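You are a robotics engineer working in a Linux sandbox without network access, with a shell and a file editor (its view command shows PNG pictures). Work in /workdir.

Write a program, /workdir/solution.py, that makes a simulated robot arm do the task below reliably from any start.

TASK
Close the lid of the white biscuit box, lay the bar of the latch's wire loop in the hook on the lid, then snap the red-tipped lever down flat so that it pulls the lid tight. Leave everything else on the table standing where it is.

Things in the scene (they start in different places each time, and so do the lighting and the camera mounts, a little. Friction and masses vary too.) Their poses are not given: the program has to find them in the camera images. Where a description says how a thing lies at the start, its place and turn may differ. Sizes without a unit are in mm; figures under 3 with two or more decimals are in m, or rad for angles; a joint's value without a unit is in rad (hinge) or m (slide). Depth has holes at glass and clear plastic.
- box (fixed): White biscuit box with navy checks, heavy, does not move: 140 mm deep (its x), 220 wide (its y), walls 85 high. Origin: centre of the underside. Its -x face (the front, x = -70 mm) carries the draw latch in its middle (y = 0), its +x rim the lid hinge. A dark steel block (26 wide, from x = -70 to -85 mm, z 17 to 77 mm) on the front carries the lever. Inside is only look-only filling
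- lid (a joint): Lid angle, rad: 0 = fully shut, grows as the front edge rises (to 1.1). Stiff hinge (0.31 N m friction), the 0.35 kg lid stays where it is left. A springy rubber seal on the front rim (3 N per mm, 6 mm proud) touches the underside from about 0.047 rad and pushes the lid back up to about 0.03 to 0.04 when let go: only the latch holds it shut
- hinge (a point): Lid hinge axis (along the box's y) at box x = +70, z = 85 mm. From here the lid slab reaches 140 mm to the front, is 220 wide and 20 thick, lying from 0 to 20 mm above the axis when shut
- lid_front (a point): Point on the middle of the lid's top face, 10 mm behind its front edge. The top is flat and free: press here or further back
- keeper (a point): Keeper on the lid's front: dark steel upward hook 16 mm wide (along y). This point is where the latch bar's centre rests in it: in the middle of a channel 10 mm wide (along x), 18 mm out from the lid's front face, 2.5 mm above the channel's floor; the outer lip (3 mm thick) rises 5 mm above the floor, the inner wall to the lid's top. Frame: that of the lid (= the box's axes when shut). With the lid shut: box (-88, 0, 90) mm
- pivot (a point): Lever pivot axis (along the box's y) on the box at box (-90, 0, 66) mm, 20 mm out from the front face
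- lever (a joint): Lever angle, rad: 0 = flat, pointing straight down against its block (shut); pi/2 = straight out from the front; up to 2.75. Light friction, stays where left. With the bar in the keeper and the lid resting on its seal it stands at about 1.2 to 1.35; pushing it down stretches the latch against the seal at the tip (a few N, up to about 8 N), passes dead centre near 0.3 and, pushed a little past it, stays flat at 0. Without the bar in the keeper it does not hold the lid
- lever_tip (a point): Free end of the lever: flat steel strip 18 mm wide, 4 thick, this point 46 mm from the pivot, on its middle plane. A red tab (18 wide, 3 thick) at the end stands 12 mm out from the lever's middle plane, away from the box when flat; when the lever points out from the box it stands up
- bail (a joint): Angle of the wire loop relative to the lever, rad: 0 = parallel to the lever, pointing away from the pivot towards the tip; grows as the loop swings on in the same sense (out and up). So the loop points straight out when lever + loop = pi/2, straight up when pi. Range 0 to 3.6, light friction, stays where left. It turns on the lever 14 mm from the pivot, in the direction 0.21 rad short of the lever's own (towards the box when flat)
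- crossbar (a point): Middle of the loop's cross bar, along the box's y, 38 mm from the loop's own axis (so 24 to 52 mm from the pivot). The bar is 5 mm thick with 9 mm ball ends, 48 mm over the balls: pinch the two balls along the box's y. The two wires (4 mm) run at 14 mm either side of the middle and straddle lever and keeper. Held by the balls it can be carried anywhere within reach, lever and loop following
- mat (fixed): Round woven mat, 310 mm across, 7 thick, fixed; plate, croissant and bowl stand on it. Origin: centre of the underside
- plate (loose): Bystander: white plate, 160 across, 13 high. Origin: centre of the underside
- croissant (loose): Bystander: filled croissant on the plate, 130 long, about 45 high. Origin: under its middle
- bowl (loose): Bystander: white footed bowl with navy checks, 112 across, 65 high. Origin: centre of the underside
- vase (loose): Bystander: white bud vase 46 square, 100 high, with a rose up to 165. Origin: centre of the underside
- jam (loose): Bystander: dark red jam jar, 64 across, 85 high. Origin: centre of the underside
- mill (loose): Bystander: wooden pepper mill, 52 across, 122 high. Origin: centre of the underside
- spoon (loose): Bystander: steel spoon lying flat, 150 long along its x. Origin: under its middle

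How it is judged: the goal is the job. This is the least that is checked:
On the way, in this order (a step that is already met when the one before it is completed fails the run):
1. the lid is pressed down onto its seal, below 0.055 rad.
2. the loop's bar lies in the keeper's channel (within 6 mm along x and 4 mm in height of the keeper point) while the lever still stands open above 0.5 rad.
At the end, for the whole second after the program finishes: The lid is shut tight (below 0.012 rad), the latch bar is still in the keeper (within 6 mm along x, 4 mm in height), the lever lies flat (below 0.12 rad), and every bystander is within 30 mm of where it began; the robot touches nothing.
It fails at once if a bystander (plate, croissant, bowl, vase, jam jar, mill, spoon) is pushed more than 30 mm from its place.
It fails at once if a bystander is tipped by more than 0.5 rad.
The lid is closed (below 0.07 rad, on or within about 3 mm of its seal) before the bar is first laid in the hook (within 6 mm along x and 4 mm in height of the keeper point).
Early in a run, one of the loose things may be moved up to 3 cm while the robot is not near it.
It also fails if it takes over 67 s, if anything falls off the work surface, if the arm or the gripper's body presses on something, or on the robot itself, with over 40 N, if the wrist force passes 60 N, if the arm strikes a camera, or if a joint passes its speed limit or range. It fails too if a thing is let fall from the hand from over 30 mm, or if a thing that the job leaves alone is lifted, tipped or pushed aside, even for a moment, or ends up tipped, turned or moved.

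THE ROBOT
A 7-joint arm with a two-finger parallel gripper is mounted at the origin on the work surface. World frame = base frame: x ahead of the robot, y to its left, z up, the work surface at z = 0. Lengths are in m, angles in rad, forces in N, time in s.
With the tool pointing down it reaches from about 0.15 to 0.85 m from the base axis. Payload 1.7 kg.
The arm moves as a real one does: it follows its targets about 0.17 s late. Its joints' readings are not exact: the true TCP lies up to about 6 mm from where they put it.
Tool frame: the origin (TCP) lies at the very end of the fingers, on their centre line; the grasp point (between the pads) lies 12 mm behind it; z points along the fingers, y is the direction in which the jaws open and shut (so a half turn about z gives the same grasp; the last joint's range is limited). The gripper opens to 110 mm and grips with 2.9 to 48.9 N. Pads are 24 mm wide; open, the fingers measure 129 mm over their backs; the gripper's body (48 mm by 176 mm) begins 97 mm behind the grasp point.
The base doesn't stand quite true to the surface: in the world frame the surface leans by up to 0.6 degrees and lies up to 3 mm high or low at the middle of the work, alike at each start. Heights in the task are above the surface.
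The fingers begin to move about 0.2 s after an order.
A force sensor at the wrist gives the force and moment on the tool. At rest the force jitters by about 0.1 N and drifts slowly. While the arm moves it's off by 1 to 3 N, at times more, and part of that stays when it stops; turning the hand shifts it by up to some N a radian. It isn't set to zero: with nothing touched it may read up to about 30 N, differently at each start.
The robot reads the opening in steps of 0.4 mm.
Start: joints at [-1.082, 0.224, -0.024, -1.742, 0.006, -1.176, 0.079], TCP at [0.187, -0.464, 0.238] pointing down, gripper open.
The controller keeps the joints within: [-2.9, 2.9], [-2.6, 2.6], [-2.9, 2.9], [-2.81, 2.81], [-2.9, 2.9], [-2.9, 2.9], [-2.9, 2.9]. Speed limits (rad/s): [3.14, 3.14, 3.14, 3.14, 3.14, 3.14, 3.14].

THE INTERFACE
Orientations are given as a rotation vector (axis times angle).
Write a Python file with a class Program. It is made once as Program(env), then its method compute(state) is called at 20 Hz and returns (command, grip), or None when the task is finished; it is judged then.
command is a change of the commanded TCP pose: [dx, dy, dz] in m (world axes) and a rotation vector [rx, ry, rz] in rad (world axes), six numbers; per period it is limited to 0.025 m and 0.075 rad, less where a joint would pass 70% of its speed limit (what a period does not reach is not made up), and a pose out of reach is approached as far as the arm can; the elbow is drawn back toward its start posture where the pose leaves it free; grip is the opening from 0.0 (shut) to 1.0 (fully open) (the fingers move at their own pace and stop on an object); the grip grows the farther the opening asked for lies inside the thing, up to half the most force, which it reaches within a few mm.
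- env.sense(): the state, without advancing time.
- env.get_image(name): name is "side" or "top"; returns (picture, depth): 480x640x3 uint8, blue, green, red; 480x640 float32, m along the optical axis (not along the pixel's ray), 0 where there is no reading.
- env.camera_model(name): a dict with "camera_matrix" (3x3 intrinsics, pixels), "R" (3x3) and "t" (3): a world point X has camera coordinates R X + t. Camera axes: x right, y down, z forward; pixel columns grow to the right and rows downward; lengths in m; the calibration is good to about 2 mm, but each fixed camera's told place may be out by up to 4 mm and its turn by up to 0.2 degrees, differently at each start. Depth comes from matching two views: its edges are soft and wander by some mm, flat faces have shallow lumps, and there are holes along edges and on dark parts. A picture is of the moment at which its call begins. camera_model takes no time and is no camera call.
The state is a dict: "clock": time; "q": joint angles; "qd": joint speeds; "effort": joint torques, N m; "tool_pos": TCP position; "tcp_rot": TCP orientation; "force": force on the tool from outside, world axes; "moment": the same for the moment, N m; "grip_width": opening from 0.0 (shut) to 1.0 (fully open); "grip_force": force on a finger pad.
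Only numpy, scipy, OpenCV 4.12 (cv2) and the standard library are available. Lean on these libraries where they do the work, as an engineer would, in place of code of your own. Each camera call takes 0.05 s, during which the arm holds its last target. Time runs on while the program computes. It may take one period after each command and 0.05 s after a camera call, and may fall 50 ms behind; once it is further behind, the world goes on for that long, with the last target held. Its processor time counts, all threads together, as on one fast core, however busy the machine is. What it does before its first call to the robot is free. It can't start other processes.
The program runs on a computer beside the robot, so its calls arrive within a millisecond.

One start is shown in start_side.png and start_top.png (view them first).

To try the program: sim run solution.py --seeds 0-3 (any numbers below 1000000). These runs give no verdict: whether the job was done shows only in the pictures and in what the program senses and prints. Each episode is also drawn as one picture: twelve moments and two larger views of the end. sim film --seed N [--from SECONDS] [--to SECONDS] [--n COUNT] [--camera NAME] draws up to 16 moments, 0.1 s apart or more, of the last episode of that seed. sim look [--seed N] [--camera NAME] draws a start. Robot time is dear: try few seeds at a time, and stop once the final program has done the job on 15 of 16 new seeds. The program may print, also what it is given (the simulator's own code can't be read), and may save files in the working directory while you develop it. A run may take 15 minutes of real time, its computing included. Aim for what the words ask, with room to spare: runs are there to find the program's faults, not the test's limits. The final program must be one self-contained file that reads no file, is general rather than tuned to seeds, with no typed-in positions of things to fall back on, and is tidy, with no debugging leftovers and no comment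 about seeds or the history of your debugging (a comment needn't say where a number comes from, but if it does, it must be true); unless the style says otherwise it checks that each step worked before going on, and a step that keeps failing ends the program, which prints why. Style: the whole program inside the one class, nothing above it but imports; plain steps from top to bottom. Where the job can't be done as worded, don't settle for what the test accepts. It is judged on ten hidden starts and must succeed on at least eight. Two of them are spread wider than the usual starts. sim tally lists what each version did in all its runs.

View /workdir/start_side.png

View /workdir/start_top.png

```bash
cd /workdir; ls -la; sim --help; sim run --help; sim film --help; sim look --help; nproc; python3 -V
```

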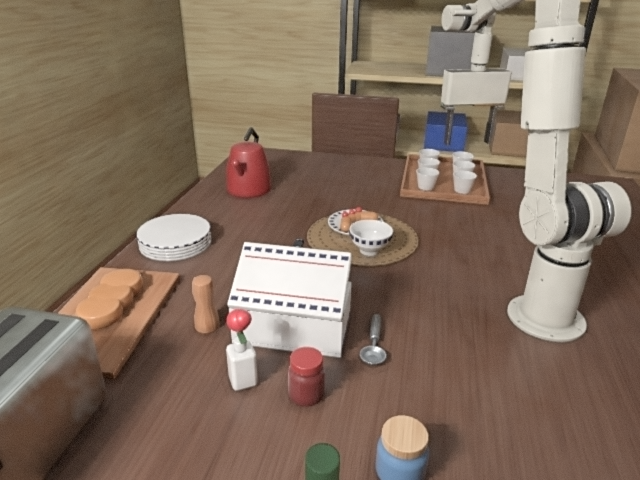

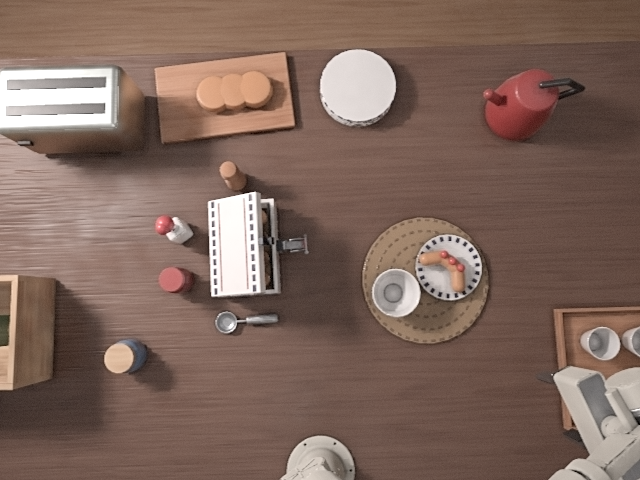

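```text
total 820
drwxr-xr-x  3 agent agent   4096 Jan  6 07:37 .
drwxr-xr-x 23 root  root    4096 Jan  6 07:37 ..
drwxr-xr-x  2 agent agent   4096 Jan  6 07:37 pics
-rw-r--r--  1 agent agent 418776 Jan  1  1970 start_side.png
-rw-r--r--  1 agent agent 404948 Jan  1  1970 start_top.png
usage: sim [-h] {run,look,film,tally} ...

positional arguments:
  {run,look,film,tally}

options:
  -h, --help            show this help message and exit
usage: sim run [-h] [--seeds SEEDS] [--film] program

positional arguments:
  program

options:
  -h, --help     show this help message and exit
  --seeds SEEDS
  --film
usage: sim film [-h] [--seed SEED] [--from START] [--to STOP] [--n N]
                [--camera CAMERA]

options:
  -h, --help       show this help message and exit
  --seed SEED
  --from START
  --to STOP
  --n N
  --camera CAMERA
usage: sim look [-h] [--seed SEED] [--camera CAMERA]

options:
  -h, --help       show this help message and exit
  --seed SEED
  --camera CAMERA
4
Python 3.13.15
```

```bash
cd /workdir; for s in 1 2 3 4 5 6; do sim look --seed $s; done; sim look --seed 1 --camera foo; ls pics; python3 -c "import matplotlib; print(1)"; pip list 2>/dev/null
```

```text
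picture: /workdir/pics/look_1.png
picture: /workdir/pics/look_2.png
picture: /workdir/pics/look_3.png
picture: /workdir/pics/look_4.png
picture: /workdir/pics/look_5.png
picture: /workdir/pics/look_6.png
look_1.png
look_2.png
look_3.png
look_4.png
look_5.png
look_6.png
refused: cameras: side, top
Traceback (most recent call last):
  File "<string>", line 1, in <module>
    import matplotlib; print(1)
    ^^^^^^^^^^^^^^^^^
ModuleNotFoundError: No module named 'matplotlib'
```

```bash
cd /workdir; python3 -c "
import cv2,numpy as np
im=[cv2.imread(f'pics/look_{i}.png') for i in range(1,7)]
print(im[0].shape)
cv2.imwrite('a.png',np.vstack(im[:3]));cv2.imwrite('b.png',np.vstack(im[3:]))"
```

View /workdir/a.png

View /workdir/b.png

```text
(480, 640, 3)
```

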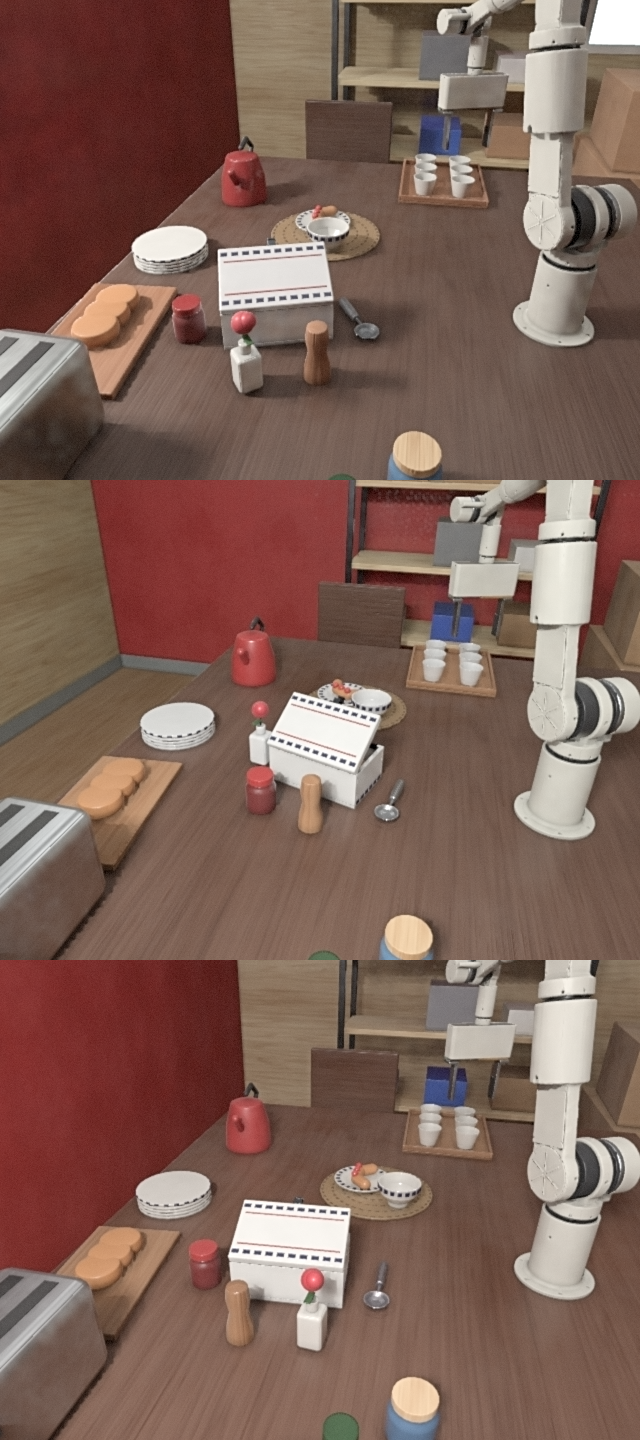

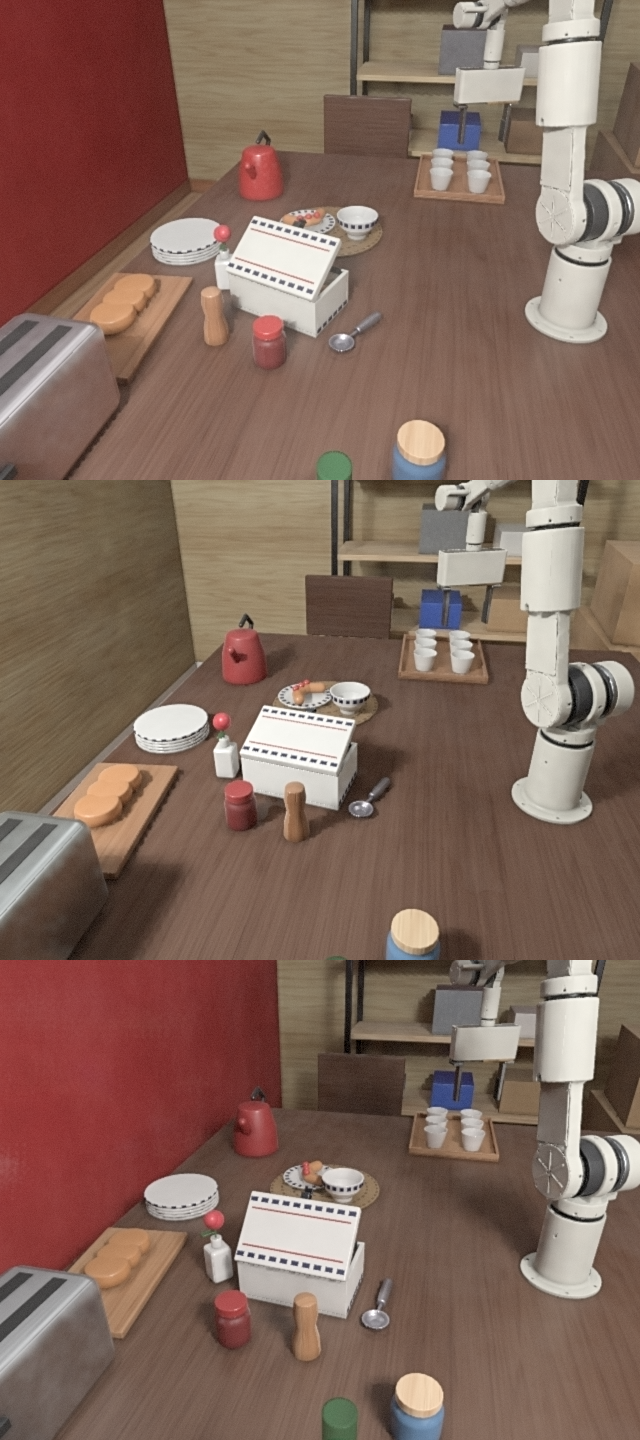

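```bash
cd /workdir; mkdir -p data; cat > grab.py <<'E'
import numpy as np, pickle, os, time
class Program:
    def __init__(s, env):
        s.env=env
    def compute(s, st):
        e=s.env
        d={'st':st}
        for n in ('top','side'):
            d[n]=[e.get_image(n) for _ in range(3)]
            d[n+'_m']=e.camera_model(n)
        k=len(os.listdir('/workdir/data'))
        pickle.dump(d,open(f'/workdir/data/{k}.pk','wb'))
        print(k,st, d['top_m'], d['side_m'])
        return None
E
time sim run grab.py --seeds 0-7; ls data; sim tally
```

```text
seed 0: ran (1.6 s)
  peaks (forces smoothed over 0.04 s; joint_speed as a share of its limit): {'wrist_N': 0.01, 'joint_speed': 0.0}
  printed:
    3 {'clock': 0.0, 'q': array([-1.08230656,  0.22360804, -0.02385052, -1.74298088,  0.00580067,
           -1.17576466,  0.07920443]), 'qd': array([-1.74053356e-03, -8.82982964e-04, -1.55358072e-03,  3.99749751e-05,
            6.88221701e-04,  2.75425341e-03,  2.79549080e-04]), 'effort': array([ 6.22134182e-02, -2.13552924e+01, -7.15186498e-01,  1.03554858e+01,
           -4.62551386e-01, -1.80487956e-03,  2.66038711e-02]), 'tool_pos': array([ 0.18710609, -0.46333092,  0.23823188]), 'tcp_rot': array([-2.60401101e+00,  1.75676876e+00,  8.98957832e-04]), 'force': array([  8.93392841,  17.42291576, -29.19945217]), 'moment': array([ 0.55345219, -0.02875254,  0.14874463]), 'grip_force': 0.0, 'grip_width': 0.9986133768352367} {'camera_matrix': array([[514.96379867,   0.        , 322.09674001],
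           [  0.        , 514.96379867, 234.66987812],
           [  0.        ,   0.        ,   1.        ]]), 'R': array([[ 0.01247321, -0.99989765,  0.00700846],
           [-0.99329936, -0.01319565, -0.11481402],
           [ 0.11489475, -0.0055294 , -0.99336228]]), 't': array([-0.04402975,  0.53886193,  1.23206651])} {'camera_matrix': array([[510.05781583,   0.        , 318.62355778],
           [  0.        , 510.05781583, 233.7204753 ],
           [  0.        ,   0.        ,   1.        ]]), 'R': array([[-0.97524306, -0.22110491, -0.00368745],
           [-0.09916061,  0.45215766, -0.88640883],
           [ 0.19765666, -0.86409841, -0.46288852]]), 't': array([0.51016272, 0.19211883, 1.08549946])}
seed 1: ran (1.6 s)
  peaks (forces smoothed over 0.04 s; joint_speed as a share of its limit): {'wrist_N': 0.01, 'joint_speed': 0.0}
  printed:
    1 {'clock': 0.0, 'q': array([-1.08230371,  0.22361065, -0.0238545 , -1.74298372,  0.00580147,
           -1.17575711,  0.07919879]), 'qd': array([-0.00147865, -0.00021789,  0.00186321,  0.00158927,  0.00091303,
            0.00139487,  0.00079263]), 'effort': array([ 6.60918567e-02, -2.13264332e+01, -7.01312798e-01,  1.03898395e+01,
           -4.36843918e-01,  9.27910016e-03,  2.61520126e-02]), 'tool_pos': array([ 0.18710613, -0.46333168,  0.23822954]), 'tcp_rot': array([-2.60401580e+00,  1.75676386e+00,  8.96225402e-04]), 'force': array([  2.6641558 , -16.43016894,  -7.5246277 ]), 'moment': array([ 0.04458736, -0.01691208,  0.02338479]), 'grip_force': 0.0, 'grip_width': 0.9986133768352367} {'camera_matrix': array([[514.96379867,   0.        , 322.09674001],
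           [  0.        , 514.96379867, 234.66987812],
           [  0.        ,   0.        ,   1.        ]]), 'R': array([[ 0.01418557, -0.99931485,  0.03418479],
           [-0.99284397, -0.01813146, -0.11803435],
           [ 0.1185733 , -0.03226578, -0.99242092]]), 't': array([-0.05930473,  0.54288001,  1.21248307])} {'camera_matrix': array([[510.05781583,   0.        , 318.62355778],
           [  0.        , 510.05781583, 233.7204753 ],
           [  0.        ,   0.        ,   1.        ]]), 'R': array([[-0.98128038, -0.19257995, -0.00132978],
           [-0.08665863,  0.44770955, -0.88996991],
           [ 0.17198572, -0.87319478, -0.45601731]]), 't': array([0.49854729, 0.19360226, 1.0904652 ])}
seed 2: ran (1.6 s)
  peaks (forces smoothed over 0.04 s; joint_speed as a share of its limit): {'wrist_N': 0.01, 'joint_speed': 0.0}
  printed:
    2 {'clock': 0.0, 'q': array([-1.08229987,  0.22361075, -0.02385266, -1.74298114,  0.00579837,
           -1.17575482,  0.07920069]), 'qd': array([ 0.00116674,  0.00049665,  0.00100285, -0.00126564,  0.00069195,
            0.00048107,  0.00023904]), 'effort': array([ 6.16927860e-02, -2.13529227e+01, -7.44445251e-01,  1.03551710e+01,
           -4.54645082e-01,  1.53757694e-04, -4.61198698e-03]), 'tool_pos': array([ 0.1871089 , -0.463333  ,  0.23823057]), 'tcp_rot': array([-2.60402385e+00,  1.75675993e+00,  8.91621202e-04]), 'force': array([ -0.66571461,  -6.40858428, -25.01038292]), 'moment': array([ 0.16196162, -0.3647483 ,  0.08681471]), 'grip_force': 0.0, 'grip_width': 0.9986133768352367} {'camera_matrix': array([[514.96379867,   0.        , 322.09674001],
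           [  0.        , 514.96379867, 234.66987812],
           [  0.        ,   0.        ,   1.        ]]), 'R': array([[ 2.64971567e-03, -9.99729640e-01, -2.31003558e-02],
           [-9.93799305e-01, -6.48036226e-05, -1.11188742e-01],
           [ 1.11157184e-01,  2.32517361e-02, -9.93530793e-01]]), 't': array([-0.00973114,  0.53075474,  1.21769836])} {'camera_matrix': array([[510.05781583,   0.        , 318.62355778],
           [  0.        , 510.05781583, 233.7204753 ],
           [  0.        ,   0.        ,   1.        ]]), 'R': array([[-0.97361774, -0.22742664,  0.01859071],
           [-0.1192481 ,  0.43765326, -0.89120117],
           [ 0.1945466 , -0.86990617, -0.45322717]]), 't': array([0.50319136, 0.21522866, 1.09323354])}
seed 3: ran (1.6 s)
  peaks (forces smoothed over 0.04 s; joint_speed as a share of its limit): {'wrist_N': 0.01, 'joint_speed': 0.0}
  printed:
    0 {'clock': 0.0, 'q': array([-1.08230264,  0.22361024, -0.02385552, -1.74298147,  0.00580532,
           -1.17575861,  0.07920159]), 'qd': array([ 2.31924951e-04,  8.50106308e-04, -4.23818309e-04, -8.48663858e-04,
           -1.75704342e-04, -1.05419133e-03,  5.49121262e-06]), 'effort': array([ 9.09924626e-02, -2.13405988e+01, -7.29378147e-01,  1.03288152e+01,
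           -4.55395370e-01,  1.69043994e-02,  3.21750647e-02]), 'tool_pos': array([ 0.18710743, -0.46333158,  0.2382305 ]), 'tcp_rot': array([-2.60401019e+00,  1.75676801e+00,  8.92050738e-04]), 'force': array([ 8.16910781, -0.13536578,  0.56264988]), 'moment': array([-0.01043869, -0.11154674,  0.05658983]), 'grip_force': 0.0, 'grip_width': 0.9986133768352367} {'camera_matrix': array([[514.96379867,   0.        , 322.09674001],
           [  0.        , 514.96379867, 234.66987812],
           [  0.        ,   0.        ,   1.        ]]), 'R': array([[ 1.48356747e-02, -9.99889471e-01,  9.74354085e-04],
           [-9.97126170e-01, -1.48670633e-02, -7.42857416e-02],
           [ 7.42920166e-02,  1.30525137e-04, -9.97236521e-01]]), 't': array([-0.04892408,  0.51617628,  1.26706348])} {'camera_matrix': array([[510.05781583,   0.        , 318.62355778],
           [  0.        , 510.05781583, 233.7204753 ],
           [  0.        ,   0.        ,   1.        ]]), 'R': array([[-0.97841501, -0.2062274 ,  0.01320306],
           [-0.1084522 ,  0.45804965, -0.88228603],
           [ 0.1759039 , -0.8646738 , -0.47052847]]), 't': array([0.50433447, 0.17720097, 1.09821894])}
seed 4: ran (1.6 s)
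  peaks (forces smoothed over 0.04 s; joint_speed as a share of its limit): {'wrist_N': 0.01, 'joint_speed': 0.0}
  printed:
    6 {'clock': 0.0, 'q': array([-1.08230304,  0.22361077, -0.02385347, -1.74297918,  0.00580207,
           -1.17575881,  0.0791954 ]), 'qd': array([-4.67440667e-04, -9.36565890e-04, -8.92577678e-04,  4.62343524e-04,
            5.11156029e-04, -3.23262935e-04,  8.47822667e-07]), 'effort': array([ 7.20494345e-02, -2.13762786e+01, -7.39924259e-01,  1.03604635e+01,
           -4.68523808e-01,  3.81463930e-02, -1.16031403e-02]), 'tool_pos': array([ 0.18710786, -0.46333283,  0.2382312 ]), 'tcp_rot': array([-2.60402061e+00,  1.75675789e+00,  8.91906112e-04]), 'force': array([-20.21480547,  -1.59746595,  -6.16828148]), 'moment': array([-0.07163486,  0.54149973,  0.16322476]), 'grip_force': 0.0, 'grip_width': 0.9986133768352367} {'camera_matrix': array([[514.96379867,   0.        , 322.09674001],
           [  0.        , 514.96379867, 234.66987812],
           [  0.        ,   0.        ,   1.        ]]), 'R': array([[-0.02589523, -0.99965641,  0.00406104],
           [-0.99314747,  0.02526308, -0.1141047 ],
           [ 0.1139629 , -0.00698798, -0.99346043]]), 't': array([-0.03357251,  0.5581991 ,  1.23852655])} {'camera_matrix': array([[510.05781583,   0.        , 318.62355778],
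           [  0.        , 510.05781583, 233.7204753 ],
           [  0.        ,   0.        ,   1.        ]]), 'R': array([[-0.97225299, -0.23364397, -0.01160222],
           [-0.09814809,  0.45243517, -0.88637993],
           [ 0.21234658, -0.8606468 , -0.46281315]]), 't': array([0.52213538, 0.18072032, 1.08458904])}
seed 5: ran (1.6 s)
  peaks (forces smoothed over 0.04 s; joint_speed as a share of its limit): {'wrist_N': 0.01, 'joint_speed': 0.0}
  printed:
    4 {'clock': 0.0, 'q': array([-1.08230242,  0.22360774, -0.02385421, -1.74298582,  0.00580261,
           -1.17576239,  0.07919453]), 'qd': array([-8.28050206e-04, -1.72878256e-03,  4.74196813e-04,  1.20571450e-05,
            6.13696668e-04, -2.22324469e-03, -1.03748586e-03]), 'effort': array([ 8.40865617e-02, -2.13832880e+01, -7.13474285e-01,  1.03155315e+01,
           -4.73731531e-01, -7.01339400e-03,  3.83809009e-02]), 'tool_pos': array([ 0.18710595, -0.4633288 ,  0.2382301 ]), 'tcp_rot': array([-2.60401783e+00,  1.75675505e+00,  9.01440727e-04]), 'force': array([  4.09172163, -20.53096007,  -3.97654134]), 'moment': array([-1.39468807, -0.1586986 , -0.58904181]), 'grip_force': 0.0, 'grip_width': 0.9986133768352367} {'camera_matrix': array([[514.96379867,   0.        , 322.09674001],
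           [  0.        , 514.96379867, 234.66987812],
           [  0.        ,   0.        ,   1.        ]]), 'R': array([[-0.00555062, -0.99990096,  0.01293284],
           [-0.99447996,  0.00416446, -0.10484404],
           [ 0.1047798 , -0.0134434 , -0.99440458]]), 't': array([-0.04497959,  0.53324108,  1.25181356])} {'camera_matrix': array([[510.05781583,   0.        , 318.62355778],
           [  0.        , 510.05781583, 233.7204753 ],
           [  0.        ,   0.        ,   1.        ]]), 'R': array([[-0.980727  , -0.19485431, -0.01436489],
           [-0.0790054 ,  0.46273784, -0.88296763],
           [ 0.17869722, -0.86481529, -0.46921404]]), 't': array([0.50074294, 0.18654538, 1.09866703])}
seed 6: ran (1.6 s)
  peaks (forces smoothed over 0.04 s; joint_speed as a share of its limit): {'wrist_N': 0.01, 'joint_speed': 0.0}
  printed:
    5 {'clock': 0.0, 'q': array([-1.08230682,  0.22360728, -0.02385432, -1.74298269,  0.00579742,
           -1.17575531,  0.07919947]), 'qd': array([ 0.00016842, -0.00107676, -0.00064189,  0.00059481,  0.0001888 ,
           -0.00043268,  0.00017045]), 'effort': array([ 9.65234923e-02, -2.13279286e+01, -7.13954882e-01,  1.03606629e+01,
           -4.86483704e-01,  1.49466324e-02,  6.00303640e-03]), 'tool_pos': array([ 0.18710423, -0.46333387,  0.23823177]), 'tcp_rot': array([-2.60401913e+00,  1.75676999e+00,  8.90543514e-04]), 'force': array([-9.19874945, 23.1055993 ,  2.59289939]), 'moment': array([ 0.71218603,  0.36164111, -0.69486783]), 'grip_force': 0.0, 'grip_width': 0.9986133768352367} {'camera_matrix': array([[514.96379867,   0.        , 322.09674001],
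           [  0.        , 514.96379867, 234.66987812],
           [  0.        ,   0.        ,   1.        ]]), 'R': array([[ 0.01762444, -0.99965662,  0.01939148],
           [-0.99105438, -0.0200323 , -0.13194663],
           [ 0.13228978, -0.01689253, -0.99106713]]), 't': array([-0.05766671,  0.55465294,  1.20300207])} {'camera_matrix': array([[510.05781583,   0.        , 318.62355778],
           [  0.        , 510.05781583, 233.7204753 ],
           [  0.        ,   0.        ,   1.        ]]), 'R': array([[-0.97560224, -0.21954221, -0.00121943],
           [-0.0997573 ,  0.4482359 , -0.88833162],
           [ 0.19557287, -0.86653667, -0.45920088]]), 't': array([0.51413983, 0.17438309, 1.09739953])}
seed 7: ran (1.6 s)
  peaks (forces smoothed over 0.04 s; joint_speed as a share of its limit): {'wrist_N': 0.01, 'joint_speed': 0.0}
  printed:
    7 {'clock': 0.0, 'q': array([-1.08230577,  0.22361087, -0.02385492, -1.74298692,  0.00580209,
           -1.17576147,  0.07919932]), 'qd': array([ 1.31424824e-04,  1.59174953e-05,  1.39927111e-03, -9.86395429e-04,
            4.84238006e-04,  7.36113906e-04, -6.69798416e-04]), 'effort': array([  0.12142977, -21.37293386,  -0.76195229,  10.38736911,
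            -0.4706457 ,  -0.03283153,   0.02872497]), 'tool_pos': array([ 0.18710378, -0.46332934,  0.23822816]), 'tcp_rot': array([-2.60400942e+00,  1.75676574e+00,  9.06496259e-04]), 'force': array([  4.84021241, -16.24239217,   1.82850637]), 'moment': array([-0.39376807, -0.12708428, -0.14660612]), 'grip_force': 0.0, 'grip_width': 0.9986133768352367} {'camera_matrix': array([[514.96379867,   0.        , 322.09674001],
           [  0.        , 514.96379867, 234.66987812],
           [  0.        ,   0.        ,   1.        ]]), 'R': array([[ 0.02878274, -0.99956781, -0.00597913],
           [-0.99116892, -0.02776527, -0.12966597],
           [ 0.12944392,  0.00965847, -0.9915397 ]]), 't': array([-0.03330838,  0.54288473,  1.21760941])} {'camera_matrix': array([[510.05781583,   0.        , 318.62355778],
           [  0.        , 510.05781583, 233.7204753 ],
           [  0.        ,   0.        ,   1.        ]]), 'R': array([[-0.97723587, -0.21080695, -0.02388479],
           [-0.07890122,  0.46563197, -0.88145418],
           [ 0.19693819, -0.8595041 , -0.47166519]]), 't': array([0.50607628, 0.16597218, 1.07901068])}
8 run
0.pk
1.pk
2.pk
3.pk
4.pk
5.pk
6.pk
7.pk
version 1, grab.py: 8 runs, on seeds 0-7; peak wrist force 0 N, highest fall 0 mm, largest shift of a thing to be left alone 0 mm
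The program as it stands hasn't run.

real	0m11.245s
user	0m0.020s
sys	0m0.015s
```

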